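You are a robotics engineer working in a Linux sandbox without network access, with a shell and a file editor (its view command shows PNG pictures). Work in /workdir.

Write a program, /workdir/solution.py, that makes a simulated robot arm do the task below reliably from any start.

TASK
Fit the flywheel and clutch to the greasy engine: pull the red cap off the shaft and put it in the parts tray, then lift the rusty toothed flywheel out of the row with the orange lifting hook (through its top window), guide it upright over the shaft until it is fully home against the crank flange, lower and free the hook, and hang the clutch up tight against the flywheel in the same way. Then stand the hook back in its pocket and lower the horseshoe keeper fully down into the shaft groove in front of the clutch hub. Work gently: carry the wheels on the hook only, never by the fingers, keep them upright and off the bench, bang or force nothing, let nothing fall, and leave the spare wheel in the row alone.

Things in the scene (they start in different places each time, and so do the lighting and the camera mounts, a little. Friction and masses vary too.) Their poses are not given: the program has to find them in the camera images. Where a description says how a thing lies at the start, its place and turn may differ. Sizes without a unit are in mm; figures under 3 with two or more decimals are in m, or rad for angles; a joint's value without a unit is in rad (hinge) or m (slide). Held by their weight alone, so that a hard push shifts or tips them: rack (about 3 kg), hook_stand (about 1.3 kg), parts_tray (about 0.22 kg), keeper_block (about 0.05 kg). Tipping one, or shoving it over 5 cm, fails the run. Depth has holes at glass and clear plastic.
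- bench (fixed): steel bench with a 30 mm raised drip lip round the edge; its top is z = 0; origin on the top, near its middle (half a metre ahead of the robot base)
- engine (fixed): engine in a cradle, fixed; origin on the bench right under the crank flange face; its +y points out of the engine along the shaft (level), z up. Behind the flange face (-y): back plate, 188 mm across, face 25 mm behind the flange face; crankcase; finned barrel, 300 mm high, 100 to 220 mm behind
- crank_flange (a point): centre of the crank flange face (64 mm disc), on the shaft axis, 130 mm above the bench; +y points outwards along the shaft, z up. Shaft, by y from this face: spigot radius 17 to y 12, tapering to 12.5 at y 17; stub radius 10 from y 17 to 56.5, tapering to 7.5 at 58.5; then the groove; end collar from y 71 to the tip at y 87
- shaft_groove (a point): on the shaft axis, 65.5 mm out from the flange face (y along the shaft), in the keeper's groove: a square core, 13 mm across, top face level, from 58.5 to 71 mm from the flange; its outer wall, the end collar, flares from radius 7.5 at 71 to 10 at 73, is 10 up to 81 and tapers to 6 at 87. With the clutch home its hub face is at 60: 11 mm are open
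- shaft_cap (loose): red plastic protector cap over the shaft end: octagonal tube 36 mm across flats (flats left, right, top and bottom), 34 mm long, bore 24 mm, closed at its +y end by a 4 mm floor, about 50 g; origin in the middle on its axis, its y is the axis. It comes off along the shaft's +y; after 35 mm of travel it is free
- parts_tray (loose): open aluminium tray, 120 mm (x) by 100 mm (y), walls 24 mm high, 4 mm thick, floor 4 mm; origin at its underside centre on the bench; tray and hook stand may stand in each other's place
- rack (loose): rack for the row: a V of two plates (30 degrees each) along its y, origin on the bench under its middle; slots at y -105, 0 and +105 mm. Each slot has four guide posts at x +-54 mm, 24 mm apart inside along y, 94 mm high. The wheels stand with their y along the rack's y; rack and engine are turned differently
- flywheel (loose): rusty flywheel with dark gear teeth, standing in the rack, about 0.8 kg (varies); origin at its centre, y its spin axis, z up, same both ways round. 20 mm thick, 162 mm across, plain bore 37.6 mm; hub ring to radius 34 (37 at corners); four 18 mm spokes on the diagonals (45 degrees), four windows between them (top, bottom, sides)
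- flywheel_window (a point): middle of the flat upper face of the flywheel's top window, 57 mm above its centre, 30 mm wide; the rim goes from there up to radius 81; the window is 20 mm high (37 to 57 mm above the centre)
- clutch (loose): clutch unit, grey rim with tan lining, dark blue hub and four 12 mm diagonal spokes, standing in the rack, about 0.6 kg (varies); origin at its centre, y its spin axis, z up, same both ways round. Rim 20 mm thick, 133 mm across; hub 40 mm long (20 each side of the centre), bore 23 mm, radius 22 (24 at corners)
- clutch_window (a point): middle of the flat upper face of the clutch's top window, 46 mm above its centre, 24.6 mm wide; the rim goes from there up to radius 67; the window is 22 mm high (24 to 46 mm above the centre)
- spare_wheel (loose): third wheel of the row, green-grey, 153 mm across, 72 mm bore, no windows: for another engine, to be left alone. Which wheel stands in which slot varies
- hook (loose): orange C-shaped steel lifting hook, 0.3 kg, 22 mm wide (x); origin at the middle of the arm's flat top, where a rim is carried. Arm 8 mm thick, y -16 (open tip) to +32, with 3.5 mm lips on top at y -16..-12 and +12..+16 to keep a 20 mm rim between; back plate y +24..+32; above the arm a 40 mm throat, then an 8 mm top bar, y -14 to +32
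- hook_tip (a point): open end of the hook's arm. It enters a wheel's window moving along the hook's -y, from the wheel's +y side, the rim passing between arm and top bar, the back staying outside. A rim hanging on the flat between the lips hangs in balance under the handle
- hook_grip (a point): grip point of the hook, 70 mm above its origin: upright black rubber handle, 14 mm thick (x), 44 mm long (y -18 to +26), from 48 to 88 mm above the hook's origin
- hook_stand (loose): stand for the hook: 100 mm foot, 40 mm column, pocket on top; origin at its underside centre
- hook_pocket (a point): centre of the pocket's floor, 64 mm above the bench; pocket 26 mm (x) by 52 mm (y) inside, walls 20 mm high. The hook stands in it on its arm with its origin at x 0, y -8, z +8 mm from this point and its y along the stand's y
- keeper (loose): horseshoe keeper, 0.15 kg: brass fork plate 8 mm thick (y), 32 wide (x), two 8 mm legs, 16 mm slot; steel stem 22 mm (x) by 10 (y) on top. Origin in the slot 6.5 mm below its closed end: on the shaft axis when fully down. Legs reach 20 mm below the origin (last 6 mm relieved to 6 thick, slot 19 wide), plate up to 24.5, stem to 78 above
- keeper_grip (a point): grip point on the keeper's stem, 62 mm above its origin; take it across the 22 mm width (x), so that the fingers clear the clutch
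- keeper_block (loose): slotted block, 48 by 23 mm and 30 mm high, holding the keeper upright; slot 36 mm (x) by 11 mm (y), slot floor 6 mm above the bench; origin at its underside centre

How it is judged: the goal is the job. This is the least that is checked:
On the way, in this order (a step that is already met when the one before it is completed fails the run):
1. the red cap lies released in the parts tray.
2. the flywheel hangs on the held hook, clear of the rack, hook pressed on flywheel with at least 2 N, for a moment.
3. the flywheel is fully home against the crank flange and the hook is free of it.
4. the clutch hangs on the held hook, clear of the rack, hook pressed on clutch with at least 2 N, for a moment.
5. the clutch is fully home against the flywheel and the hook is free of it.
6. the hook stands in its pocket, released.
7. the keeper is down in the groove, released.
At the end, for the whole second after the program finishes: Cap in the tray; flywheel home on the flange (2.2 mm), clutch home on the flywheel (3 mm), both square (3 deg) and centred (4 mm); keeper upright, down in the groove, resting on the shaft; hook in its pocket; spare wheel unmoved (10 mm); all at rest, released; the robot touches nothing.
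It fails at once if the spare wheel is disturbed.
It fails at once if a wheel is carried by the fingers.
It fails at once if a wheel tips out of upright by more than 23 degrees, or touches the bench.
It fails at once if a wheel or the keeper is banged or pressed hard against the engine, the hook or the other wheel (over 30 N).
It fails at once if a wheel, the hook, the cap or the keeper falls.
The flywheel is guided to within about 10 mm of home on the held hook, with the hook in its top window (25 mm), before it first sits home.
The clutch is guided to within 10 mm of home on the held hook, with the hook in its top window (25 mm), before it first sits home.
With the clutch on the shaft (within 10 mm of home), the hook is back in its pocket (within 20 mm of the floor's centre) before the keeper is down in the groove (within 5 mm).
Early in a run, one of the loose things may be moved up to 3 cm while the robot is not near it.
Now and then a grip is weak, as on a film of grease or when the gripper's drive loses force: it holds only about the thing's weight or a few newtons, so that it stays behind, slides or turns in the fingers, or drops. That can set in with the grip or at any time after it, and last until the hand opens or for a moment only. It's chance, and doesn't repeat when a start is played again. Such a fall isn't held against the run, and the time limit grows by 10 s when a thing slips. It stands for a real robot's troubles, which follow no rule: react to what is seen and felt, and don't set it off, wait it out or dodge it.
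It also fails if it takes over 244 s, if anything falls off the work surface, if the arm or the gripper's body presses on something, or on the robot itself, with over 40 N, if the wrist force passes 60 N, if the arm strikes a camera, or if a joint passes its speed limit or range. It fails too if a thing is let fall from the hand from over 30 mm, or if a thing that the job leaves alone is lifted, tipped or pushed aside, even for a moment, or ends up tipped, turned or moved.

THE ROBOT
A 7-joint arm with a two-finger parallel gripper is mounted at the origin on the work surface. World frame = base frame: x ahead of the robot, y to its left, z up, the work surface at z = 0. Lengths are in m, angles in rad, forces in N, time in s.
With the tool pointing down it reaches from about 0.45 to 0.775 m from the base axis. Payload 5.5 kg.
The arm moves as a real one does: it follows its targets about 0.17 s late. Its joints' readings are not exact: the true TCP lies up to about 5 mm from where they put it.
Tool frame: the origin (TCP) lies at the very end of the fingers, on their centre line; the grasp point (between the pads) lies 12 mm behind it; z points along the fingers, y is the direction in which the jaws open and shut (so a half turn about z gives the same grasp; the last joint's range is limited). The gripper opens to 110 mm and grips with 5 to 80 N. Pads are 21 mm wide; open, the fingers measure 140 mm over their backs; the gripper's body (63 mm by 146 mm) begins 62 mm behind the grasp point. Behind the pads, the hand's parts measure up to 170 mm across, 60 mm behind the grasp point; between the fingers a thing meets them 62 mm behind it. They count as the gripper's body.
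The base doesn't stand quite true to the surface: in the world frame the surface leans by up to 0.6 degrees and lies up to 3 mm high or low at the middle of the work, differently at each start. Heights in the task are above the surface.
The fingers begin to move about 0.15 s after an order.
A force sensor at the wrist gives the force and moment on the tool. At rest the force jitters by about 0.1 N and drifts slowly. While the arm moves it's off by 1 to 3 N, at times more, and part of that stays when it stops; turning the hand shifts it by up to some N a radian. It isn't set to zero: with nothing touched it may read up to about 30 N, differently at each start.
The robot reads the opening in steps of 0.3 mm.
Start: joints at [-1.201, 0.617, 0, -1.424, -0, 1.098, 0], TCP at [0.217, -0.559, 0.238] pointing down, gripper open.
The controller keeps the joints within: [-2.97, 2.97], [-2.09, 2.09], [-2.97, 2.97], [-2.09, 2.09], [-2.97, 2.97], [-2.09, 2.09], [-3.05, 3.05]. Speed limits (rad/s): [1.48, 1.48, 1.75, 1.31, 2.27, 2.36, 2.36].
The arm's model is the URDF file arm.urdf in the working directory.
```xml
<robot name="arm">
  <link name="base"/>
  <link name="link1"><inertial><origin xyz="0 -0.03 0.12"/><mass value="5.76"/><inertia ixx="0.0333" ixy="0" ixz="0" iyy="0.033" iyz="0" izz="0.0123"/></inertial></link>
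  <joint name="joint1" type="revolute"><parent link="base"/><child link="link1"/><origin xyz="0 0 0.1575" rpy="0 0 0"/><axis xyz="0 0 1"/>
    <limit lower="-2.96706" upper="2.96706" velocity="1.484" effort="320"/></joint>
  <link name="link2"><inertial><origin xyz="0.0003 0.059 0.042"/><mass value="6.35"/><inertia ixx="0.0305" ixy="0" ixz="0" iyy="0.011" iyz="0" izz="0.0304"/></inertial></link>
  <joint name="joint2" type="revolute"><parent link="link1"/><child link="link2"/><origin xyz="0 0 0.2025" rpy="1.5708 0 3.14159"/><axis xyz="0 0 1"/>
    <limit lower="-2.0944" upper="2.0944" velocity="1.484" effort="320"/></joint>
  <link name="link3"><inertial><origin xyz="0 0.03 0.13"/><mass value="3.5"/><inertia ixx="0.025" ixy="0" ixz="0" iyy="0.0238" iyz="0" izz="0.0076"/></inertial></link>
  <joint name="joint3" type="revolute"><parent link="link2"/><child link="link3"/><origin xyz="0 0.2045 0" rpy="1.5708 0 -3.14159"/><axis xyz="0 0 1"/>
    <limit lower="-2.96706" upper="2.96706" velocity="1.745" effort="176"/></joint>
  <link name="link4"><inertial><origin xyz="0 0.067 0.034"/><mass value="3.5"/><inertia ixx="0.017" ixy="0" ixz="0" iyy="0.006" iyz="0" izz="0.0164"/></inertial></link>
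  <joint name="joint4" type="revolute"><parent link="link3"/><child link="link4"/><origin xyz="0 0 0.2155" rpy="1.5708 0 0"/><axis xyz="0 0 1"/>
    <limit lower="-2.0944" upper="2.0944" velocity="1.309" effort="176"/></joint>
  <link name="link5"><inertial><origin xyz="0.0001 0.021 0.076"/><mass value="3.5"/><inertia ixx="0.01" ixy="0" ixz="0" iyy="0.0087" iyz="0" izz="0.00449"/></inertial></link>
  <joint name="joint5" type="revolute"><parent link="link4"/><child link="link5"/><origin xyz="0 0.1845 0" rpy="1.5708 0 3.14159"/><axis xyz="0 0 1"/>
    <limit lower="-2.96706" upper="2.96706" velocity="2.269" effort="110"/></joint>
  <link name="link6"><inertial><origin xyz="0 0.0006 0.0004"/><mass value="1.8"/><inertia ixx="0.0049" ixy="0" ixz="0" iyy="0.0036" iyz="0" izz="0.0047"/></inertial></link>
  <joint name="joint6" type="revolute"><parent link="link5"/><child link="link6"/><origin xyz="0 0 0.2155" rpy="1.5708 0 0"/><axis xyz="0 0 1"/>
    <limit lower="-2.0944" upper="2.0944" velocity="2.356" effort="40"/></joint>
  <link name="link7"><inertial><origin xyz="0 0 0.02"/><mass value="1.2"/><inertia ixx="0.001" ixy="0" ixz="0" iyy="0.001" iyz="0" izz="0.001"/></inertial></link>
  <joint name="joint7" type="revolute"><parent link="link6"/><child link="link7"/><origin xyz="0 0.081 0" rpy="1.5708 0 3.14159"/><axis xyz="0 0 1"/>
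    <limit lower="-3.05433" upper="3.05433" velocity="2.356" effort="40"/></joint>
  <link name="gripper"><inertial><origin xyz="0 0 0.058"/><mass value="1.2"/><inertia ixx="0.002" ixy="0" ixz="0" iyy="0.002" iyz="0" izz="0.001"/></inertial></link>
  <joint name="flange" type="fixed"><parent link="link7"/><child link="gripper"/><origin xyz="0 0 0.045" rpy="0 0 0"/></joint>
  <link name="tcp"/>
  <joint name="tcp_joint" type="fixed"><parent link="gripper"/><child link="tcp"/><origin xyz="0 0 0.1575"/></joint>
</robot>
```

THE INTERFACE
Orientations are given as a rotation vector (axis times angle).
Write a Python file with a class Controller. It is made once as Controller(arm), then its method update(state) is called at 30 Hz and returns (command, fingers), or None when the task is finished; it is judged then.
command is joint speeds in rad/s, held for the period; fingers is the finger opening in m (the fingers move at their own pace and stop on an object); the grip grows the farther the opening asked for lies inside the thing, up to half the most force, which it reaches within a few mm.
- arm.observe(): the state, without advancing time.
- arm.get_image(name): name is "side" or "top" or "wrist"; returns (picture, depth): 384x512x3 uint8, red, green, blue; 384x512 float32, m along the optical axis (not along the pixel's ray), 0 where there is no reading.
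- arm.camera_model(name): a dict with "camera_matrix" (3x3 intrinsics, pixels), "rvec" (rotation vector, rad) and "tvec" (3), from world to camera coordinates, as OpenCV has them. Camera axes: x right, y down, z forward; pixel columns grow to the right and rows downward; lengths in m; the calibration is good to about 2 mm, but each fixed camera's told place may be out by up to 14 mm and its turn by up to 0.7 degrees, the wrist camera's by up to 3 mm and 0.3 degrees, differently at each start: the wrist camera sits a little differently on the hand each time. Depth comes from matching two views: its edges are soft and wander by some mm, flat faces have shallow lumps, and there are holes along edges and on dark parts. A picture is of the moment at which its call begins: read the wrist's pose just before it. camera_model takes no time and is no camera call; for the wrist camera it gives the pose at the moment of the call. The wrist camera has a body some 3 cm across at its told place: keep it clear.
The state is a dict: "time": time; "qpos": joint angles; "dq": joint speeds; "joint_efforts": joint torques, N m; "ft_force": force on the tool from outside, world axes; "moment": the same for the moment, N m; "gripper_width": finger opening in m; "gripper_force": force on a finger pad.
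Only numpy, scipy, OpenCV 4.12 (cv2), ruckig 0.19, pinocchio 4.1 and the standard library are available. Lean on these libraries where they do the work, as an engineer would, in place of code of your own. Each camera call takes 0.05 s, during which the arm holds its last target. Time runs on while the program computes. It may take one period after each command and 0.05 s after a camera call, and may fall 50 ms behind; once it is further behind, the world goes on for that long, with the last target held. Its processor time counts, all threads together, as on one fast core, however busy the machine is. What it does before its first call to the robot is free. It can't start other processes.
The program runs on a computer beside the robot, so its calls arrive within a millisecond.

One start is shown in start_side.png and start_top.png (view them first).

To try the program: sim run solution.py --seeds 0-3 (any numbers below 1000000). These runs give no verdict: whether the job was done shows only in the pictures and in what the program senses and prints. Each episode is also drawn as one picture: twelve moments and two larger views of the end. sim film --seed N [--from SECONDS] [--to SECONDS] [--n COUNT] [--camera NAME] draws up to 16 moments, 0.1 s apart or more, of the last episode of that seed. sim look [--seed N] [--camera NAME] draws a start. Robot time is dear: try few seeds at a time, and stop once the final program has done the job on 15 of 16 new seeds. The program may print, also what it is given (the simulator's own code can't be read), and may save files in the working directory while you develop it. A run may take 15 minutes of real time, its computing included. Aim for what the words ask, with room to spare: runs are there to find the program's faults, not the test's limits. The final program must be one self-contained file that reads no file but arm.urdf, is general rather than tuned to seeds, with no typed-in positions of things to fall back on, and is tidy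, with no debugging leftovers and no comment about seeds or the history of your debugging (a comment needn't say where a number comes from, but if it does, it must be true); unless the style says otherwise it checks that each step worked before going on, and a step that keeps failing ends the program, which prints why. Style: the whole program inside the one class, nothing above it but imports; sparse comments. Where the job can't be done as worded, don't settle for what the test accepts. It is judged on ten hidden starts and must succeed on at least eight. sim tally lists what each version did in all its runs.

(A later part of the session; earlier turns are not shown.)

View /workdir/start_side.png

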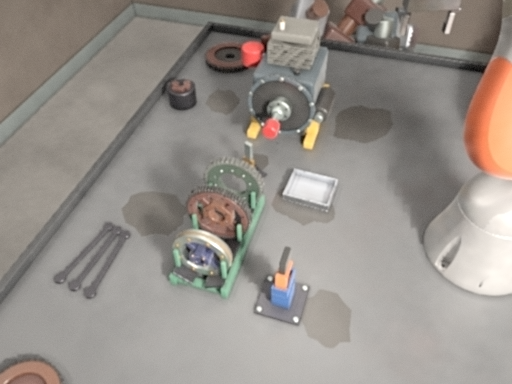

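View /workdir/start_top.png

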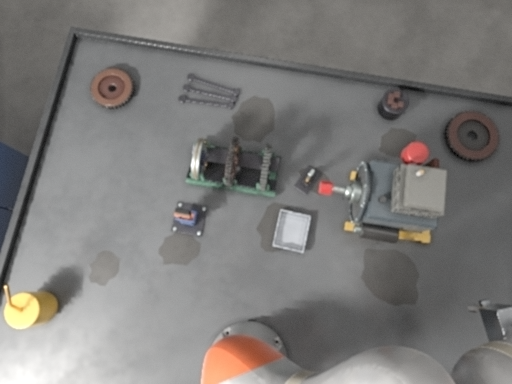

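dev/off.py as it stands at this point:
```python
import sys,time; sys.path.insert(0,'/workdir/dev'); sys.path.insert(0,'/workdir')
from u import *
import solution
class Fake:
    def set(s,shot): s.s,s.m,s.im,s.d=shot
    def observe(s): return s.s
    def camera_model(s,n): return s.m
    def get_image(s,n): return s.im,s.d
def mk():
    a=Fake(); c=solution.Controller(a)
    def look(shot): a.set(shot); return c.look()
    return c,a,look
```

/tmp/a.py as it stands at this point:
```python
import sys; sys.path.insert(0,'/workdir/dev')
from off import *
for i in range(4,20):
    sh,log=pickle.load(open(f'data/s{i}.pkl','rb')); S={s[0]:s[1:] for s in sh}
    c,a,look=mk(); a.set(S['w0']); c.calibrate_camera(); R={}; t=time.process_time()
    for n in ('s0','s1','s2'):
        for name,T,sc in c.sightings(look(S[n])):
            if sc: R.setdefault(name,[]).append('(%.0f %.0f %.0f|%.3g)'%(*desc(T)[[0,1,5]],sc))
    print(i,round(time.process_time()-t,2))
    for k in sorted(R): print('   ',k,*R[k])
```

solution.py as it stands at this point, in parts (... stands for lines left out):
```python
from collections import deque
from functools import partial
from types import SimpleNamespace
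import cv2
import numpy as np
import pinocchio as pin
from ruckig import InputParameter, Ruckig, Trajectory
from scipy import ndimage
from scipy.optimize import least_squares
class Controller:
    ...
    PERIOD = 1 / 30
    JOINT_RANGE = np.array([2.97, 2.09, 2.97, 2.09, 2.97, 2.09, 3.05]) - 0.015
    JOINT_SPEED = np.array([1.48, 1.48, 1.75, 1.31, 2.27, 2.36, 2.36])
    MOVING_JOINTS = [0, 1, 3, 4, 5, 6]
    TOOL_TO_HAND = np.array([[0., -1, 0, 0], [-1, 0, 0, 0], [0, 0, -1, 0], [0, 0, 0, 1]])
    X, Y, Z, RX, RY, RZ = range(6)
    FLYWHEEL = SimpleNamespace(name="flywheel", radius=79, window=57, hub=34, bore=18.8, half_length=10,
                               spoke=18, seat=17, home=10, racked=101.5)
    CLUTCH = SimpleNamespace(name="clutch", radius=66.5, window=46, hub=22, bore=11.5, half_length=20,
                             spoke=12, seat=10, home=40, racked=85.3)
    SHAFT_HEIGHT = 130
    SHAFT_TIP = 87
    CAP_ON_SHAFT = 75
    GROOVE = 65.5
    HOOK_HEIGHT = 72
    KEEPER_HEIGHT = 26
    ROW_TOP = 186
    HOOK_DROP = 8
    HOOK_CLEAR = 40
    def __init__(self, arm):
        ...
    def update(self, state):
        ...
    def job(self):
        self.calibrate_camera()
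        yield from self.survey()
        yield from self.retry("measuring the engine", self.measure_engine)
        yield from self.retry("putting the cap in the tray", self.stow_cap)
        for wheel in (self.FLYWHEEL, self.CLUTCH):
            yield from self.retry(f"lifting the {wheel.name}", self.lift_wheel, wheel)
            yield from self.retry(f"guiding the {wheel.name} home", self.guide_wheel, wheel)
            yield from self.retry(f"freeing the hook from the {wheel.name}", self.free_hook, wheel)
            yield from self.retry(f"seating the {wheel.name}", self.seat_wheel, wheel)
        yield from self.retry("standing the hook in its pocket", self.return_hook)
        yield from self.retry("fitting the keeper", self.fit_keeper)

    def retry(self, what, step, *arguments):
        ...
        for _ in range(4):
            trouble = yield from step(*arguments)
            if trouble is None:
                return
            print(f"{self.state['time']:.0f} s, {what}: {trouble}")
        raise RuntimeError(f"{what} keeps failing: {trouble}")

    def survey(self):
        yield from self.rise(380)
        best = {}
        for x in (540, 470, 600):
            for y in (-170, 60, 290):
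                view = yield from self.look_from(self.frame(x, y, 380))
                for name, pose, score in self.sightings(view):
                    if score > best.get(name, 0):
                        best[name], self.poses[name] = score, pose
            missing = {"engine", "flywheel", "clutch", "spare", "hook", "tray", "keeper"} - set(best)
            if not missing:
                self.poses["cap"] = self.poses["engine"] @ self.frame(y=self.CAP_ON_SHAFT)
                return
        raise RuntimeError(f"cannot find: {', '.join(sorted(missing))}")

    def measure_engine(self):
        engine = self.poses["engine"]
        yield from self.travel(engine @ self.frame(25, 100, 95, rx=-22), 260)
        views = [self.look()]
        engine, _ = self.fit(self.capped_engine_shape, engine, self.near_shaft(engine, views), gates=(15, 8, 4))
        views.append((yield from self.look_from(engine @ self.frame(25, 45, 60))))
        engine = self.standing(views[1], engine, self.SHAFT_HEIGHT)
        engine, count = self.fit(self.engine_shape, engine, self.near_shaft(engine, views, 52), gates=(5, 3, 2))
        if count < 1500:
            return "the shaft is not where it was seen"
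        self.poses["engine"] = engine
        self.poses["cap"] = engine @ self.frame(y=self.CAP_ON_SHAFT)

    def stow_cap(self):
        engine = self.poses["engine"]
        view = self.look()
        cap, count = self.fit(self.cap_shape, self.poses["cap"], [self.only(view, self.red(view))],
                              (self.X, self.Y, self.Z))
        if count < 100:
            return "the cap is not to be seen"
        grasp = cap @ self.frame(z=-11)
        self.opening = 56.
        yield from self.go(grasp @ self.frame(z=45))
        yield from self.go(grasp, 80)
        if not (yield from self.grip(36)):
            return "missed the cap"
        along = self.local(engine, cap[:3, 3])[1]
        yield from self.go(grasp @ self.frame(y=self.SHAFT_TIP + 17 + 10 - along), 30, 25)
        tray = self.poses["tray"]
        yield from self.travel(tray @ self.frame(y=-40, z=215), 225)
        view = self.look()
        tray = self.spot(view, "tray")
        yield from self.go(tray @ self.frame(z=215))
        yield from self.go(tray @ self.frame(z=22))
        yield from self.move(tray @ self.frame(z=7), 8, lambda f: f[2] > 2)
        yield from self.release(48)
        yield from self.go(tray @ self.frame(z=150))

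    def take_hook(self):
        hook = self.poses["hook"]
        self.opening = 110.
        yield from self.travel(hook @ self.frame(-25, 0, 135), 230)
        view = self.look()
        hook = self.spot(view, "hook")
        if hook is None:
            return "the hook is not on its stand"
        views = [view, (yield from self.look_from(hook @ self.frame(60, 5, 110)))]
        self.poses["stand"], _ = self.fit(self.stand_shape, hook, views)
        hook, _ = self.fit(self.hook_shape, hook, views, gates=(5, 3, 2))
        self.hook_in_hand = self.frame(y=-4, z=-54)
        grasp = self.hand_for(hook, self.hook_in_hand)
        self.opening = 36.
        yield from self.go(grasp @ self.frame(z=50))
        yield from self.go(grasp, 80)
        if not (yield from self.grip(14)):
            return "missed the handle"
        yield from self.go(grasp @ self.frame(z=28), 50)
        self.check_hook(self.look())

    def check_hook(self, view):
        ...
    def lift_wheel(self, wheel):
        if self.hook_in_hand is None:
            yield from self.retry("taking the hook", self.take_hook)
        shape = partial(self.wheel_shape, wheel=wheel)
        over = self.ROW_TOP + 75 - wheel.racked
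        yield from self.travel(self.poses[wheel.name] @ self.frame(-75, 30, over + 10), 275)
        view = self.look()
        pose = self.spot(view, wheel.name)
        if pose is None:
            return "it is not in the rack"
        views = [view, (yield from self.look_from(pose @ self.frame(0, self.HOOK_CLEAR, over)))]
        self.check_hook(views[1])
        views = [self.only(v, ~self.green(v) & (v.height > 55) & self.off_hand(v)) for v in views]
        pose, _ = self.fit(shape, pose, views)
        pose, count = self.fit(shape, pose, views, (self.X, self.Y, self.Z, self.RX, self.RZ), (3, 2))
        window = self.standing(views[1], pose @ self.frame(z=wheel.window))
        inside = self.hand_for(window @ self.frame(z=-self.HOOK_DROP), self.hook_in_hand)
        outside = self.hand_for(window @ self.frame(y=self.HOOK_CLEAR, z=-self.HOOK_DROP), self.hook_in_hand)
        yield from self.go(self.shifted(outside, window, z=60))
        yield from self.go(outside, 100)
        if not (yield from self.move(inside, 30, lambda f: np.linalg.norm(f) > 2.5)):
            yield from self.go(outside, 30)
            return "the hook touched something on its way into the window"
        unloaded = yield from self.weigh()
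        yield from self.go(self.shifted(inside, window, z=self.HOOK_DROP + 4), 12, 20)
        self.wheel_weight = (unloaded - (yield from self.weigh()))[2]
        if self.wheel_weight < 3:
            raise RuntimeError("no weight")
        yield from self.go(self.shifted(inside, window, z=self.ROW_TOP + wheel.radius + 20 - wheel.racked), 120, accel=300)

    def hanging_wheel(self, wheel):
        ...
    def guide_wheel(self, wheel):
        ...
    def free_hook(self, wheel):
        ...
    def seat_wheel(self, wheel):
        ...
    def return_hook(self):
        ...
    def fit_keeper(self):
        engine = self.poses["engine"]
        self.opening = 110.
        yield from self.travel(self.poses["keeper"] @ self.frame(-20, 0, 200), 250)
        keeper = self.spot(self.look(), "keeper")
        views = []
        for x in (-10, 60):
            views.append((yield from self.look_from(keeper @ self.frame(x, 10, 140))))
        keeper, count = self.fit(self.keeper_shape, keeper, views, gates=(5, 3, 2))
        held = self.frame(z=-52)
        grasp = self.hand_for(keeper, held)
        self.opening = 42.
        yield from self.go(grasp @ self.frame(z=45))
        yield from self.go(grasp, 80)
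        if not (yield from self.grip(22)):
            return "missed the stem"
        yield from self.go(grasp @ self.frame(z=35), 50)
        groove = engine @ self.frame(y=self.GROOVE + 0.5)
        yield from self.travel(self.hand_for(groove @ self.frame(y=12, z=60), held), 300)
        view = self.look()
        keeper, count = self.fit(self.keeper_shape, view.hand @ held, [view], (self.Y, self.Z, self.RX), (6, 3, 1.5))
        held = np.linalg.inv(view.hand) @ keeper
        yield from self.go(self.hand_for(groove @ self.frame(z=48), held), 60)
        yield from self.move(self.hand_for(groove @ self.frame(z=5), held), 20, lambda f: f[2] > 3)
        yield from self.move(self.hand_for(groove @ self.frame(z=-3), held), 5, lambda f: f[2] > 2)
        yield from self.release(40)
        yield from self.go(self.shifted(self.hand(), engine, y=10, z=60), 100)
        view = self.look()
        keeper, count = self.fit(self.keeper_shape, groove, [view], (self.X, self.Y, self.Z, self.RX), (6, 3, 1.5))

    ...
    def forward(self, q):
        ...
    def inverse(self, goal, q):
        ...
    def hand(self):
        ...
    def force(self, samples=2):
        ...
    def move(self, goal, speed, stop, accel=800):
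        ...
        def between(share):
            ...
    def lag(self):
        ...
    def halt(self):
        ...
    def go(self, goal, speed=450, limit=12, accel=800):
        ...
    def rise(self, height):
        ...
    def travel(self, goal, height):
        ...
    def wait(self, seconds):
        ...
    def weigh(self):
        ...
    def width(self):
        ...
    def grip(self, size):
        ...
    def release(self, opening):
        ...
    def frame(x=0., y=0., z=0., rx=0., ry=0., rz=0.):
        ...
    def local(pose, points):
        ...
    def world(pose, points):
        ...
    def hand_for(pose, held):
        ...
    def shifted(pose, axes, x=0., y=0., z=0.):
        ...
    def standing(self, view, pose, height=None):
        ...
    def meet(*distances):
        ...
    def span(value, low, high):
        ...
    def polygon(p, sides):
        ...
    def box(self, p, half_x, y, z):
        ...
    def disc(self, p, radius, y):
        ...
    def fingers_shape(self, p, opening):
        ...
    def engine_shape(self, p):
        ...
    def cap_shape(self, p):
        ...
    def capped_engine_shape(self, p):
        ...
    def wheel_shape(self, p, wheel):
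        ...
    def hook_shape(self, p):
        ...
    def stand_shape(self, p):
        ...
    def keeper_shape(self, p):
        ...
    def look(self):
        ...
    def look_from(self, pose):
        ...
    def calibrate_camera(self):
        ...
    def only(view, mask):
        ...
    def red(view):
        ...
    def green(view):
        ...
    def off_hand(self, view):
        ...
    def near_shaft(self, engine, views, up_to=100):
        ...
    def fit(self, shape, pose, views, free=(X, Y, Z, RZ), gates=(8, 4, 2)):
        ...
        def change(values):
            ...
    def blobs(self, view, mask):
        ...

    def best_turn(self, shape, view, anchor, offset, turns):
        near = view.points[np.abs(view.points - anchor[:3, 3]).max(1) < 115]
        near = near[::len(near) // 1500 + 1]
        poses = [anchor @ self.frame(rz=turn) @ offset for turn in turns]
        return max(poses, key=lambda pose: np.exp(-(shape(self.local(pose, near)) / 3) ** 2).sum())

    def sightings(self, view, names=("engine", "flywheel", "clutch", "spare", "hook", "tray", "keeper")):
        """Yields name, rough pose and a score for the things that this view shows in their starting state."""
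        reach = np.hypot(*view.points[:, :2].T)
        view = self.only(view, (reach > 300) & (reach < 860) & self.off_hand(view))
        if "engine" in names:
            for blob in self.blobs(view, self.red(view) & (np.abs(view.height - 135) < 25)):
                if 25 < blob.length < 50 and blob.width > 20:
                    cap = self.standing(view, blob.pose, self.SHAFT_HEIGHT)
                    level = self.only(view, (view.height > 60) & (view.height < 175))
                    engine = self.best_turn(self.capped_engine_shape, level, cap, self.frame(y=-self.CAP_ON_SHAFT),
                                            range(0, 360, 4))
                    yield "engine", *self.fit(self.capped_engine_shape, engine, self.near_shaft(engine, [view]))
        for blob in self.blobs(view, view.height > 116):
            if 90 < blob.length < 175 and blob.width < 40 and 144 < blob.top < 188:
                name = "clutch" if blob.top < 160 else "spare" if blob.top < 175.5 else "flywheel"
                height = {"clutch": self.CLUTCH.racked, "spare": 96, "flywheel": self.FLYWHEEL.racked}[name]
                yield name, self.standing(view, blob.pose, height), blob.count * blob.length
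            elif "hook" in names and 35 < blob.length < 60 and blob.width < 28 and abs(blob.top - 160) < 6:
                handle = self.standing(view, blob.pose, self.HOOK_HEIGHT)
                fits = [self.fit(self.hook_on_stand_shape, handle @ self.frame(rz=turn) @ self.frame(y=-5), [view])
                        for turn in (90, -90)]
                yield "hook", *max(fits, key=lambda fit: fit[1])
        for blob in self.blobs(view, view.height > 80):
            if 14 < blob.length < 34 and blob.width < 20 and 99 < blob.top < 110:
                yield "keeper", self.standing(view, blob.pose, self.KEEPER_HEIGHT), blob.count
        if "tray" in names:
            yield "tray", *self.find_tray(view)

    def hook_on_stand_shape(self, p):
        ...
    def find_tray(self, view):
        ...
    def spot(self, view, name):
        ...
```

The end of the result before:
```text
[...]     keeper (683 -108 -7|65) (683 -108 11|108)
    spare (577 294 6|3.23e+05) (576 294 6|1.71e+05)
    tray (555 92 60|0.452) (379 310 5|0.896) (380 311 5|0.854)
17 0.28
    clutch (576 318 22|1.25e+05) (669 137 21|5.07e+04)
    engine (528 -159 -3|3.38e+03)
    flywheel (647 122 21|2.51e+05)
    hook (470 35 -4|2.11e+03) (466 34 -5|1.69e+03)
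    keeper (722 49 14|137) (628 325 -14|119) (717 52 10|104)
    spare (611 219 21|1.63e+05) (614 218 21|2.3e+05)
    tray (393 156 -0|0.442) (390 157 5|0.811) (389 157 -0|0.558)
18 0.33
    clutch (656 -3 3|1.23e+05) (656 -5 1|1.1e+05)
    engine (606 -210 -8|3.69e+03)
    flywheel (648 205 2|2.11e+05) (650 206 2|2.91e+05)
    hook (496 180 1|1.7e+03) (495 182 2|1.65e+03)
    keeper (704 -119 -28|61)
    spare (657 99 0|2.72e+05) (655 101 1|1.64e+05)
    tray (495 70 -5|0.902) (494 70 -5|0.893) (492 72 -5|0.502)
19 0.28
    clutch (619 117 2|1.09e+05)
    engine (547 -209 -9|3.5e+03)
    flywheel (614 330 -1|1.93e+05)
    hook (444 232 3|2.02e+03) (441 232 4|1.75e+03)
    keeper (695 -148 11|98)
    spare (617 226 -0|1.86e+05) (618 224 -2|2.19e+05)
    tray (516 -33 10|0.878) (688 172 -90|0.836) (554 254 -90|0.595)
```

```bash
cd /workdir; python3 - <<'E'
s=open('solution.py').read()
a=s.index('    def survey(self):'); b=s.index('    def measure_engine')
s=s[:a]+'''    def survey(self):
        yield from self.rise(380)
        views = []
        for y in sorted((-170, 60, 290), key=lambda y: abs(y - self.hand()[1, 3])):
            views.append((yield from self.look_from(self.frame(540, y, 380))))
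        for name in ("engine", "flywheel", "clutch", "spare", "hook", "tray", "keeper"):
            if self.spot(name, views) is None:
                return f"cannot find the {name}"

'''+s[b:]
s=s.replace("yield from self.survey()",'yield from self.retry("surveying the bench", self.survey)')
a=s.index('    def sightings(');
s=s[:a]+'''    def spot(self, name, views):
        """Finds a thing in its starting attitude, near its last known place if it has one. Returns the rough pose."""
        scene = SimpleNamespace(bench=np.mean([view.bench for view in views], 0))
        parts = [self.only(view, self.off_hand(view)) for view in views]
        for field in ("points", "height", "hsv"):
            setattr(scene, field, np.concatenate([getattr(part, field) for part in parts]))
        reach = np.hypot(*scene.points[:, :2].T)
        scene = self.only(scene, (reach > 280) & (reach < 860))
        known = self.poses.get(name)
        if known is not None:
            scene = self.only(scene, np.abs(scene.points - known[:3, 3])[:, :2].max(1) < 150)
        finder = {"engine": self.find_engine, "hook": self.find_hook, "tray": self.find_tray,
                  "keeper": self.find_keeper}.get(name, partial(self.find_wheel, name))
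        found = [(pose, score) for pose, score in finder(scene, parts)
                 if known is None or np.linalg.norm((pose - known)[:2, 3]) < 55]
        if not found:
            return None
        self.poses[name] = max(found, key=lambda pair: pair[1])[0]
        return self.poses[name]

    def find_engine(self, scene, views):
        level = self.only(scene, (scene.height > 60) & (scene.height < 175))
        for blob in self.blobs(level, self.red(level)):
            if 25 < blob.length < 50 and blob.width > 20 and abs(blob.top - 147) < 8:
                cap = self.standing(scene, blob.pose, self.SHAFT_HEIGHT)
                engine = self.best_turn(self.capped_engine_shape, level, cap, self.frame(y=-self.CAP_ON_SHAFT),
                                        range(0, 360, 4))
                yield self.fit(self.capped_engine_shape, engine, self.near_shaft(engine, views))

    def find_wheel(self, name, scene, views):
        """The three wheels differ in how high they stand in the rack."""
        centre, top = {"flywheel": (self.FLYWHEEL.racked, 180), "clutch": (self.CLUTCH.racked, 152),
                       "spare": (96, 171.5)}[name]
        for blob in self.blobs(scene, scene.height > 116):
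            if 95 < blob.length < 175 and blob.width < 36 and abs(blob.top - top) < 4:
                yield self.standing(scene, blob.pose, centre), -abs(blob.top - top)

    def find_hook(self, scene, views):
        def shape(p):
            return np.minimum(self.hook_shape(p), self.stand_shape(p))

        for blob in self.blobs(scene, scene.height > 130):
            if 35 < blob.length < 60 and blob.width < 28 and abs(blob.top - 160) < 6:
                handle = self.standing(scene, blob.pose, self.HOOK_HEIGHT)
                for turn in (90, -90):
                    pose, _ = self.fit(shape, handle @ self.frame(rz=turn) @ self.frame(y=-4), views)
                    back = self.box(self.local(pose, scene.points), 13, (22, 36), (15, 50)) < 0
                    tip = self.box(self.local(pose, scene.points), 13, (-28, -14), (15, 50)) < 0
                    yield pose, back.sum() - tip.sum()

    def find_keeper(self, scene, views):
        def shape(p):
            return np.minimum(self.keeper_shape(p), self.box(p, 24, (-11.5, 11.5), (-26, 4)))

        for blob in self.blobs(scene, scene.height > 80):
            if 14 < blob.length < 34 and blob.width < 22 and 99 < blob.top < 110:
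                stem = self.standing(scene, self.frame(*blob.pose[:2, 3]), self.KEEPER_HEIGHT)
                yield self.fit(shape, self.best_turn(shape, scene, stem, np.eye(4), range(-90, 90, 6)), views, gates=(5, 3))

    def find_tray(self, scene, views):
        """Matches the outline of the tray's walls against a map of the low points."""
        cell, size = 3, 55
        low = self.only(scene, (scene.height > 11) & (scene.height < 105))
        if len(low.points) < 50:
            return
        corner = low.points[:, :2].min(0) - size * cell / 2
        cells = ((low.points[:, :2] - corner) / cell).round().astype(int)
        walls, other = np.zeros((2, *(cells.max(0) + size // 2 + 2)), np.float32)
        walls[tuple(cells.T)] = 1
        other[tuple(cells[(low.height > 30) | self.green(low)].T)] = 1
        grid = np.c_[cell * (np.indices((size, size)).reshape(2, -1).T - size // 2), np.zeros(size * size)]
        for yaw in range(-90, 90, 5):
            p = np.abs(self.local(self.frame(rz=yaw), grid))
            outline = np.maximum(p[:, 0] - 58, p[:, 1] - 48).reshape(size, size)
            rim, floor = (np.float32(mask / mask.sum()) for mask in (np.abs(outline) < 3.5, outline < -9))
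            match = cv2.matchTemplate(walls, rim - floor, cv2.TM_CCORR) - cv2.matchTemplate(other, rim + floor, cv2.TM_CCORR)
            _, score, _, (j, i) = cv2.minMaxLoc(match)
            if score > 0.4:
                centre = corner + cell * (np.array([i, j]) + size // 2)
                yield self.standing(scene, self.frame(*centre, rz=yaw), 0), score
'''
s=s.replace('self.spot(view, "tray")','self.spot("tray", [view])').replace('self.spot(view, "hook")','self.spot("hook", [view])').replace('self.spot(view, wheel.name)','self.spot(wheel.name, [view])').replace('self.spot(self.look(), "keeper")','self.spot("keeper", [self.look()])')
open('solution.py','w').write(s)
E
cat > /tmp/a.py <<'E'
import sys; sys.path.insert(0,'/workdir/dev')
from off import *
for i in range(4,20):
    sh,log=pickle.load(open(f'data/s{i}.pkl','rb')); S={s[0]:s[1:] for s in sh}
    c,a,look=mk(); a.set(S['w0']); c.calibrate_camera(); t=time.process_time()
    V=[look(S[n]) for n in ('s0','s1','s2')]; r=[]
    for name in ("engine", "flywheel", "clutch", "spare", "hook", "tray", "keeper"):
        T=c.spot(name,V); r.append(name[:3]+(' NONE' if T is None else '(%.0f %.0f %.0f)'%tuple(desc(T)[[0,1,5]])))
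    k=c.local(c.poses['engine'],c.poses['keeper'][:3,3]).round()
    m=SimpleNamespace=None
    print(i,round(time.process_time()-t,2),*r,k[:2],[round(b.top,1) for v in V for b in c.blobs(v,v.height>116) if b.length>130 and b.width<36])
E
OMP_NUM_THREADS=1 python3 /tmp/a.py
cat > dev/run.py <<'E'
import sys, pickle, time, functools
sys.path.insert(0,'/workdir')
import numpy as np
from scipy.spatial.transform import Rotation
import solution
np.set_printoptions(precision=1,suppress=True,linewidth=200)
def desc(T): return ' '.join('%.1f'%x for x in np.r_[T[:3,3],Rotation.from_matrix(T[:3,:3]).as_euler('xyz',degrees=True)])
class Spy:
    def __init__(s,arm): s.arm=arm; s.shots=[]
    def observe(s): s.s=s.arm.observe(); return s.s
    def camera_model(s,n): s.m=s.arm.camera_model(n); return s.m
    def get_image(s,n):
        r=s.arm.get_image(n); s.shots.append((s.s,s.m,r[0],r[1])); return r
class Controller(solution.Controller):
    def __init__(self,arm):
        super().__init__(Spy(arm)); self.log=[]; self.lines=[]; self.meta=[]
    def say(self,*a): self.lines.append('%6.1f '%self.state['time']+' '.join(str(x) for x in a))
    def update(self,s):
        try: r=super().update(s)
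        except Exception:
            import traceback; print(traceback.format_exc()); r=None
        self.log.append((s,self.target.copy(),self.opening))
        if r is None or len(self.log)%300==0: self.save(r is None)
        return r
    def save(self,end):
        tag='%d'%(abs(self.log[0][0]['ft_force'][0])*1000)
        open(f'/workdir/data/r{tag}.txt','w').write('\n'.join(self.lines)+'\n')
        if end:
            pickle.dump((self.arm.shots,self.log,self.meta,self.mount),open(f'/workdir/data/r{tag}.pkl','wb')); print('tag',tag)
    def look(self):
        v=super().look(); self.meta.append((dict(self.poses),self.hook_in_hand)); return v
    def retry(self,what,*a):
        self.say('==',what); yield from super().retry(what,*a)
    def fit(self,shape,pose,views,*a,**k):
        T,n=super().fit(shape,pose,views,*a,**k)
        name=getattr(shape,'func',shape).__name__; v=views[-1]
        self.say('  fit#%d'%(len(self.arm.shots)-1),sys._getframe(1).f_code.co_name,name,'n',n,'| d',desc(np.linalg.inv(pose)@T),'| hand',desc(np.linalg.inv(v.hand)@T),'| h %.1f'%(T[2,3]-v.bench@[T[0,3],T[1,3],1]))
        return T,n
    def move(self,goal,speed,stop,*a,**k):
        pk=[np.zeros(3)]
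        def st(f):
            if np.linalg.norm(f)>np.linalg.norm(pk[0]): pk[0]=f
            return stop(f)
        r=yield from super().move(goal,speed,st,*a,**k)
        if speed<130 or not r: self.say('  move v',speed,'ok' if r else 'STOP, left '+desc(np.linalg.inv(self.hand())@goal),'peak',pk[0],'grip %.1f %.1f'%(self.width(),self.state['gripper_force']))
        return r
E
sim run dev/run.py --seeds 3; cat data/r7989.txt
```

```text
4 0.32 eng(638 -212 -8) fly(686 106 -0) clu(689 210 -1) spa(678 -1 -1) hoo(387 244 -4) tra(481 55 15) kee(709 -102 2) [ 55. 119.] [np.float64(168.1), np.float64(429.4)]
5 0.32 eng(517 -133 -5) fly(565 358 10) clu(601 151 10) spa(582 255 9) hoo(384 347 9) tra(369 174 -0) kee(717 -74 25) [194.  74.] [np.float64(171.4), np.float64(179.4), np.float64(170.9)]
6 0.34 eng(552 -158 -3) fly(688 120 14) clu(637 323 13) spa(662 221 14) hoo(423 252 -9) tra(460 42 0) kee(695 -107 8) [140.  57.] [np.float64(427.4), np.float64(171.3)]
7 0.29 eng(536 -303 -4) fly(626 212 11) clu(605 314 10) spa(580 417 12) hoo(419 -68 1) tra(386 221 -10) kee(712 -8 19) [153. 306.] [np.float64(179.7), np.float64(171.6), np.float64(178.7)]
8 0.34 eng(505 -142 5) fly(581 172 -2) clu(587 280 -2) spa(585 383 -1) hoo(428 161 4) tra(486 -3 -10) kee(680 -132 -15) [174.  -7.] [np.float64(179.8), np.float64(178.4), np.float64(171.6)]
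9 0.35 eng(453 -167 5) fly(682 135 -0) clu(680 28 -3) spa(688 240 -2) hoo(416 132 12) tra(364 412 -0) kee(718 -61 -14) [273.  84.] [np.float64(180.2), np.float64(162.8), np.float64(171.9)]
10 0.32 eng(533 -243 -7) fly(577 387 15) clu(635 184 15) spa(608 284 16) hoo(365 261 -5) tra(446 94 10) kee(668 11 -0) [104. 268.] [np.float64(172.3), np.float64(180.6), np.float64(172.3)]
11 0.29 eng(516 -325 -12) fly(624 164 9) clu(606 266 9) spa(641 59 8) hoo(474 -50 -11) tra(365 413 15) kee(656 -142 -3) [ 99. 207.] [np.float64(170.2), np.float64(178.2), np.float64(169.3), np.float64(177.3)]
12 0.34 eng(415 -84 -6) fly(578 30 -15) clu(631 235 -14) spa(605 131 -15) hoo(448 120 -9) tra(436 307 -10) kee(593 -144 -30) [183. -39.] [np.float64(179.2), np.float64(178.8), np.float64(158.1)]
13 0.34 eng(623 -230 -5) fly(671 229 -3) clu(668 125 -3) spa(675 335 -4) hoo(541 13 13) tra(464 255 5) kee(661 -94 -8) [ 26. 138.] [np.float64(180.6), np.float64(180.0)]
14 0.31 eng(515 -335 11) fly(656 118 -10) clu(669 222 -7) spa(685 325 -8) hoo(319 316 -9) tra(434 83 15) kee(720 -23 -28) [261. 267.] []
15 0.32 eng(497 -283 -8) fly(590 304 15) clu(648 101 16) spa(621 201 16) hoo(446 -88 -7) tra(466 190 -15) kee(660 -21 -11) [122. 282.] [np.float64(178.2), np.float64(428.6), np.float64(170.6)]
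16 0.33 eng(521 -252 -3) fly(601 88 7) clu(589 190 6) spa(576 295 6) hoo(463 -33 5) tra(378 311 5) kee(685 -108 1) [155. 154.] [np.float64(179.0), np.float64(171.1)]
17 0.34 eng(528 -159 -3) fly(650 123 22) clu(576 318 22) spa(614 218 21) hoo(470 34 -5) tra(390 158 5) kee(720 51 4) [180. 219.] [np.float64(171.7), np.float64(426.8), np.float64(171.2)]
18 0.34 eng(606 -210 -8) fly(650 206 2) clu(656 -5 1) spa(656 101 1) hoo(496 181 0) tra(494 70 -5) kee(705 -119 -34) [ 83. 104.] [np.float64(169.2), np.float64(179.7), np.float64(426.7), np.float64(178.6)]
19 0.33 eng(547 -209 -9) fly(620 325 -0) clu(620 117 -1) spa(619 225 -1) hoo(443 231 4) tra(513 -33 10) kee(697 -149 1) [138.  81.] [np.float64(171.9), np.float64(428.8), np.float64(170.9)]
seed 3: ran (71.48 s, 0.39 s of it while the program computed)
  peaks (forces smoothed over 0.04 s; joint_speed as a share of its limit): {'wrist_N': 30.71, 'joint_speed': 0.63}
  printed:
    67 s, lifting the clutch: it is not in the rack
    68 s, lifting the clutch: it is not in the rack
    69 s, lifting the clutch: it is not in the rack
    70 s, lifting the clutch: it is not in the rack
    Stopped: lifting the clutch keeps failing: it is not in the rack.
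    tag 7989
seed 3 drawn, picture: /workdir/pics/film_27_3.png
1 run
   0.0   fit#0 calibrate_camera fingers_shape n 6585 | d -0.6 0.3 1.6 0.0 0.0 -0.0 | hand -0.6 0.3 1.6 0.0 0.0 -0.0 | h 243.0
   0.0 == surveying the bench
   6.8   fit#3 find_engine capped_engine_shape n 3758 | d -2.1 0.8 0.3 0.0 0.0 -1.0 | hand 15.9 -580.4 -252.2 0.2 -0.8 1.1 | h 131.5
   6.8   fit#3 find_hook shape n 4094 | d 2.0 -0.8 0.4 0.0 0.0 7.3 | hand -189.0 0.7 -310.4 0.1 -0.9 7.3 | h 72.0
   6.8   fit#3 find_hook shape n 3946 | d 0.1 -7.1 0.5 0.0 0.0 7.3 | hand -191.1 16.5 -310.4 -0.1 0.9 -172.7 | h 71.9
   6.8   fit#3 find_keeper shape n 862 | d 1.0 1.0 -0.5 0.0 0.0 -2.5 | hand 156.1 -279.9 -353.6 0.5 -0.7 -14.5 | h 26.2
   6.8 == measuring the engine
  10.2   fit#4 measure_engine capped_engine_shape n 8492 | d 0.1 0.2 -0.4 -0.0 0.0 0.2 | hand -24.9 -56.7 -126.1 22.0 -0.1 0.2 | h 129.0
  11.2   fit#5 measure_engine engine_shape n 11580 | d -0.0 -0.1 -0.5 0.0 0.0 -0.0 | hand -24.9 -45.2 -59.4 -0.1 -0.1 -0.0 | h 129.5
  11.2 == putting the cap in the tray
  11.2   fit#6 stow_cap cap_shape n 2106 | d -0.1 -0.4 -1.3 0.0 0.0 -0.0 | hand -25.0 29.4 -60.7 -0.1 -0.1 -0.0 | h 128.1
  13.4   move v 80 ok peak [ 0.8  0.3 -0.1] grip 56.0 0.0
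  16.1   move v 30 ok peak [-0.4 -1.   0.2] grip 35.7 40.0
  23.9   move v 8 STOP, left 0.0 -0.0 -4.1 -0.0 -0.0 -0.0 peak [-1.3 -0.4  9.4] grip 35.7 40.0
  25.9 == lifting the flywheel
  25.9 == taking the hook
  29.4   fit#8 find_hook shape n 5122 | d 1.3 -1.2 0.1 0.0 0.0 1.0 | hand 24.0 -0.6 -135.3 0.2 0.1 -2.0 | h 72.1
  29.4   fit#8 find_hook shape n 4702 | d -1.1 -6.3 0.1 0.0 0.0 0.9 | hand 24.6 14.8 -135.2 -0.2 -0.1 177.8 | h 72.1
  30.7   fit#9 take_hook stand_shape n 6828 | d -0.1 -0.4 0.1 0.0 0.0 0.4 | hand -59.9 -5.4 -110.0 0.0 0.0 0.4 | h 72.1
  30.7   fit#9 take_hook hook_shape n 4114 | d 0.1 0.4 0.0 0.0 0.0 0.5 | hand -59.7 -4.6 -110.0 0.0 0.0 0.4 | h 72.0
  33.0   move v 80 ok peak [ 0.3 -0.4 -0.7] grip 36.0 0.0
  35.0   move v 50 ok peak [ 0.5 -0.1 -4.1] grip 13.9 40.0
  35.0   fit#10 check_hook hook_shape n 3783 | d 0.0 0.0 -0.0 0.2 0.0 0.0 | hand 0.0 -4.0 -54.0 0.2 0.0 0.0 | h 99.7
  40.1   fit#12 check_hook hook_shape n 3816 | d 0.0 -0.1 -0.0 -0.1 0.0 -0.0 | hand 0.0 -4.1 -54.1 0.0 0.0 -0.0 | h 206.8
  40.1   fit#12 lift_wheel wheel_shape n 4258 | d -18.7 -2.1 -0.5 0.0 0.0 0.7 | hand -18.5 -42.1 -159.8 -0.0 -0.0 0.7 | h 101.1
  40.1   fit#12 lift_wheel wheel_shape n 4642 | d 0.1 0.3 -0.0 0.7 -0.0 0.0 | hand -18.4 -41.8 -159.8 0.7 -0.0 0.7 | h 101.0
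  42.1   move v 100 ok peak [-0.9 -0.7 -1.1] grip 13.9 40.0
  43.8   move v 30 ok peak [0.  0.4 0.8] grip 13.9 40.0
  45.7   move v 12 ok peak [ 0.4 -0.2 -9.7] grip 13.9 40.0
  48.4   move v 120 ok peak [0.2 0.1 1.5] grip 13.9 40.0
  48.4 == guiding the flywheel home
  51.1   fit#13 check_hook hook_shape n 3855 | d 0.0 0.1 -0.0 0.0 0.0 0.0 | hand 0.0 -4.0 -54.1 0.1 0.0 -0.0 | h 336.0
  51.1   fit#13 hanging_wheel wheel_shape n 3566 | d 0.3 0.5 0.0 0.7 -0.0 0.2 | hand 0.3 -3.5 -111.1 0.8 -0.0 0.2 | h 279.0
  53.5   move v 120 ok peak [ 0.2 -0.2  1.4] grip 13.9 40.0
  53.5   fit#14 check_hook hook_shape n 3714 | d 0.0 -0.0 0.0 0.0 0.0 0.0 | hand -0.0 -4.0 -54.1 0.1 0.0 -0.0 | h 186.0
  53.5   fit#14 hanging_wheel wheel_shape n 3776 | d 0.2 0.3 0.0 0.7 0.0 -0.1 | hand 0.2 -3.6 -111.1 0.8 0.0 -0.1 | h 129.0
  54.2   move v 20 ok peak [-0.2 -0.2  0. ] grip 13.9 40.0
  57.1   move v 30 ok peak [0.3 0.8 0.1] grip 13.9 40.0
  60.0   move v 10 ok peak [-0.6  0.1 -0.5] grip 13.9 40.0
  60.0   fit#15 check_hook hook_shape n 3831 | d 0.0 0.1 -0.0 0.0 0.0 0.0 | hand -0.0 -4.0 -54.1 0.1 0.0 -0.0 | h 185.8
  60.0   fit#15 hanging_wheel wheel_shape n 3636 | d 0.4 0.7 0.0 0.9 -0.0 0.3 | hand 0.4 -3.2 -111.1 1.0 -0.0 0.3 | h 128.8
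  60.0 == freeing the hook from the flywheel
  61.5   move v 8 ok peak [-0.1 -0.4  9.3] grip 13.9 40.0
  62.9   move v 40 ok peak [-0.2  0.6 -0.3] grip 13.9 40.0
  62.9 == seating the flywheel
  63.9   fit#16 seat_wheel wheel_shape n 2197 | d 0.2 -0.4 -1.4 0.3 -0.0 0.1 | hand 0.4 -42.5 -149.5 1.2 -0.0 0.0 | h 126.5
  63.9 == lifting the clutch
```

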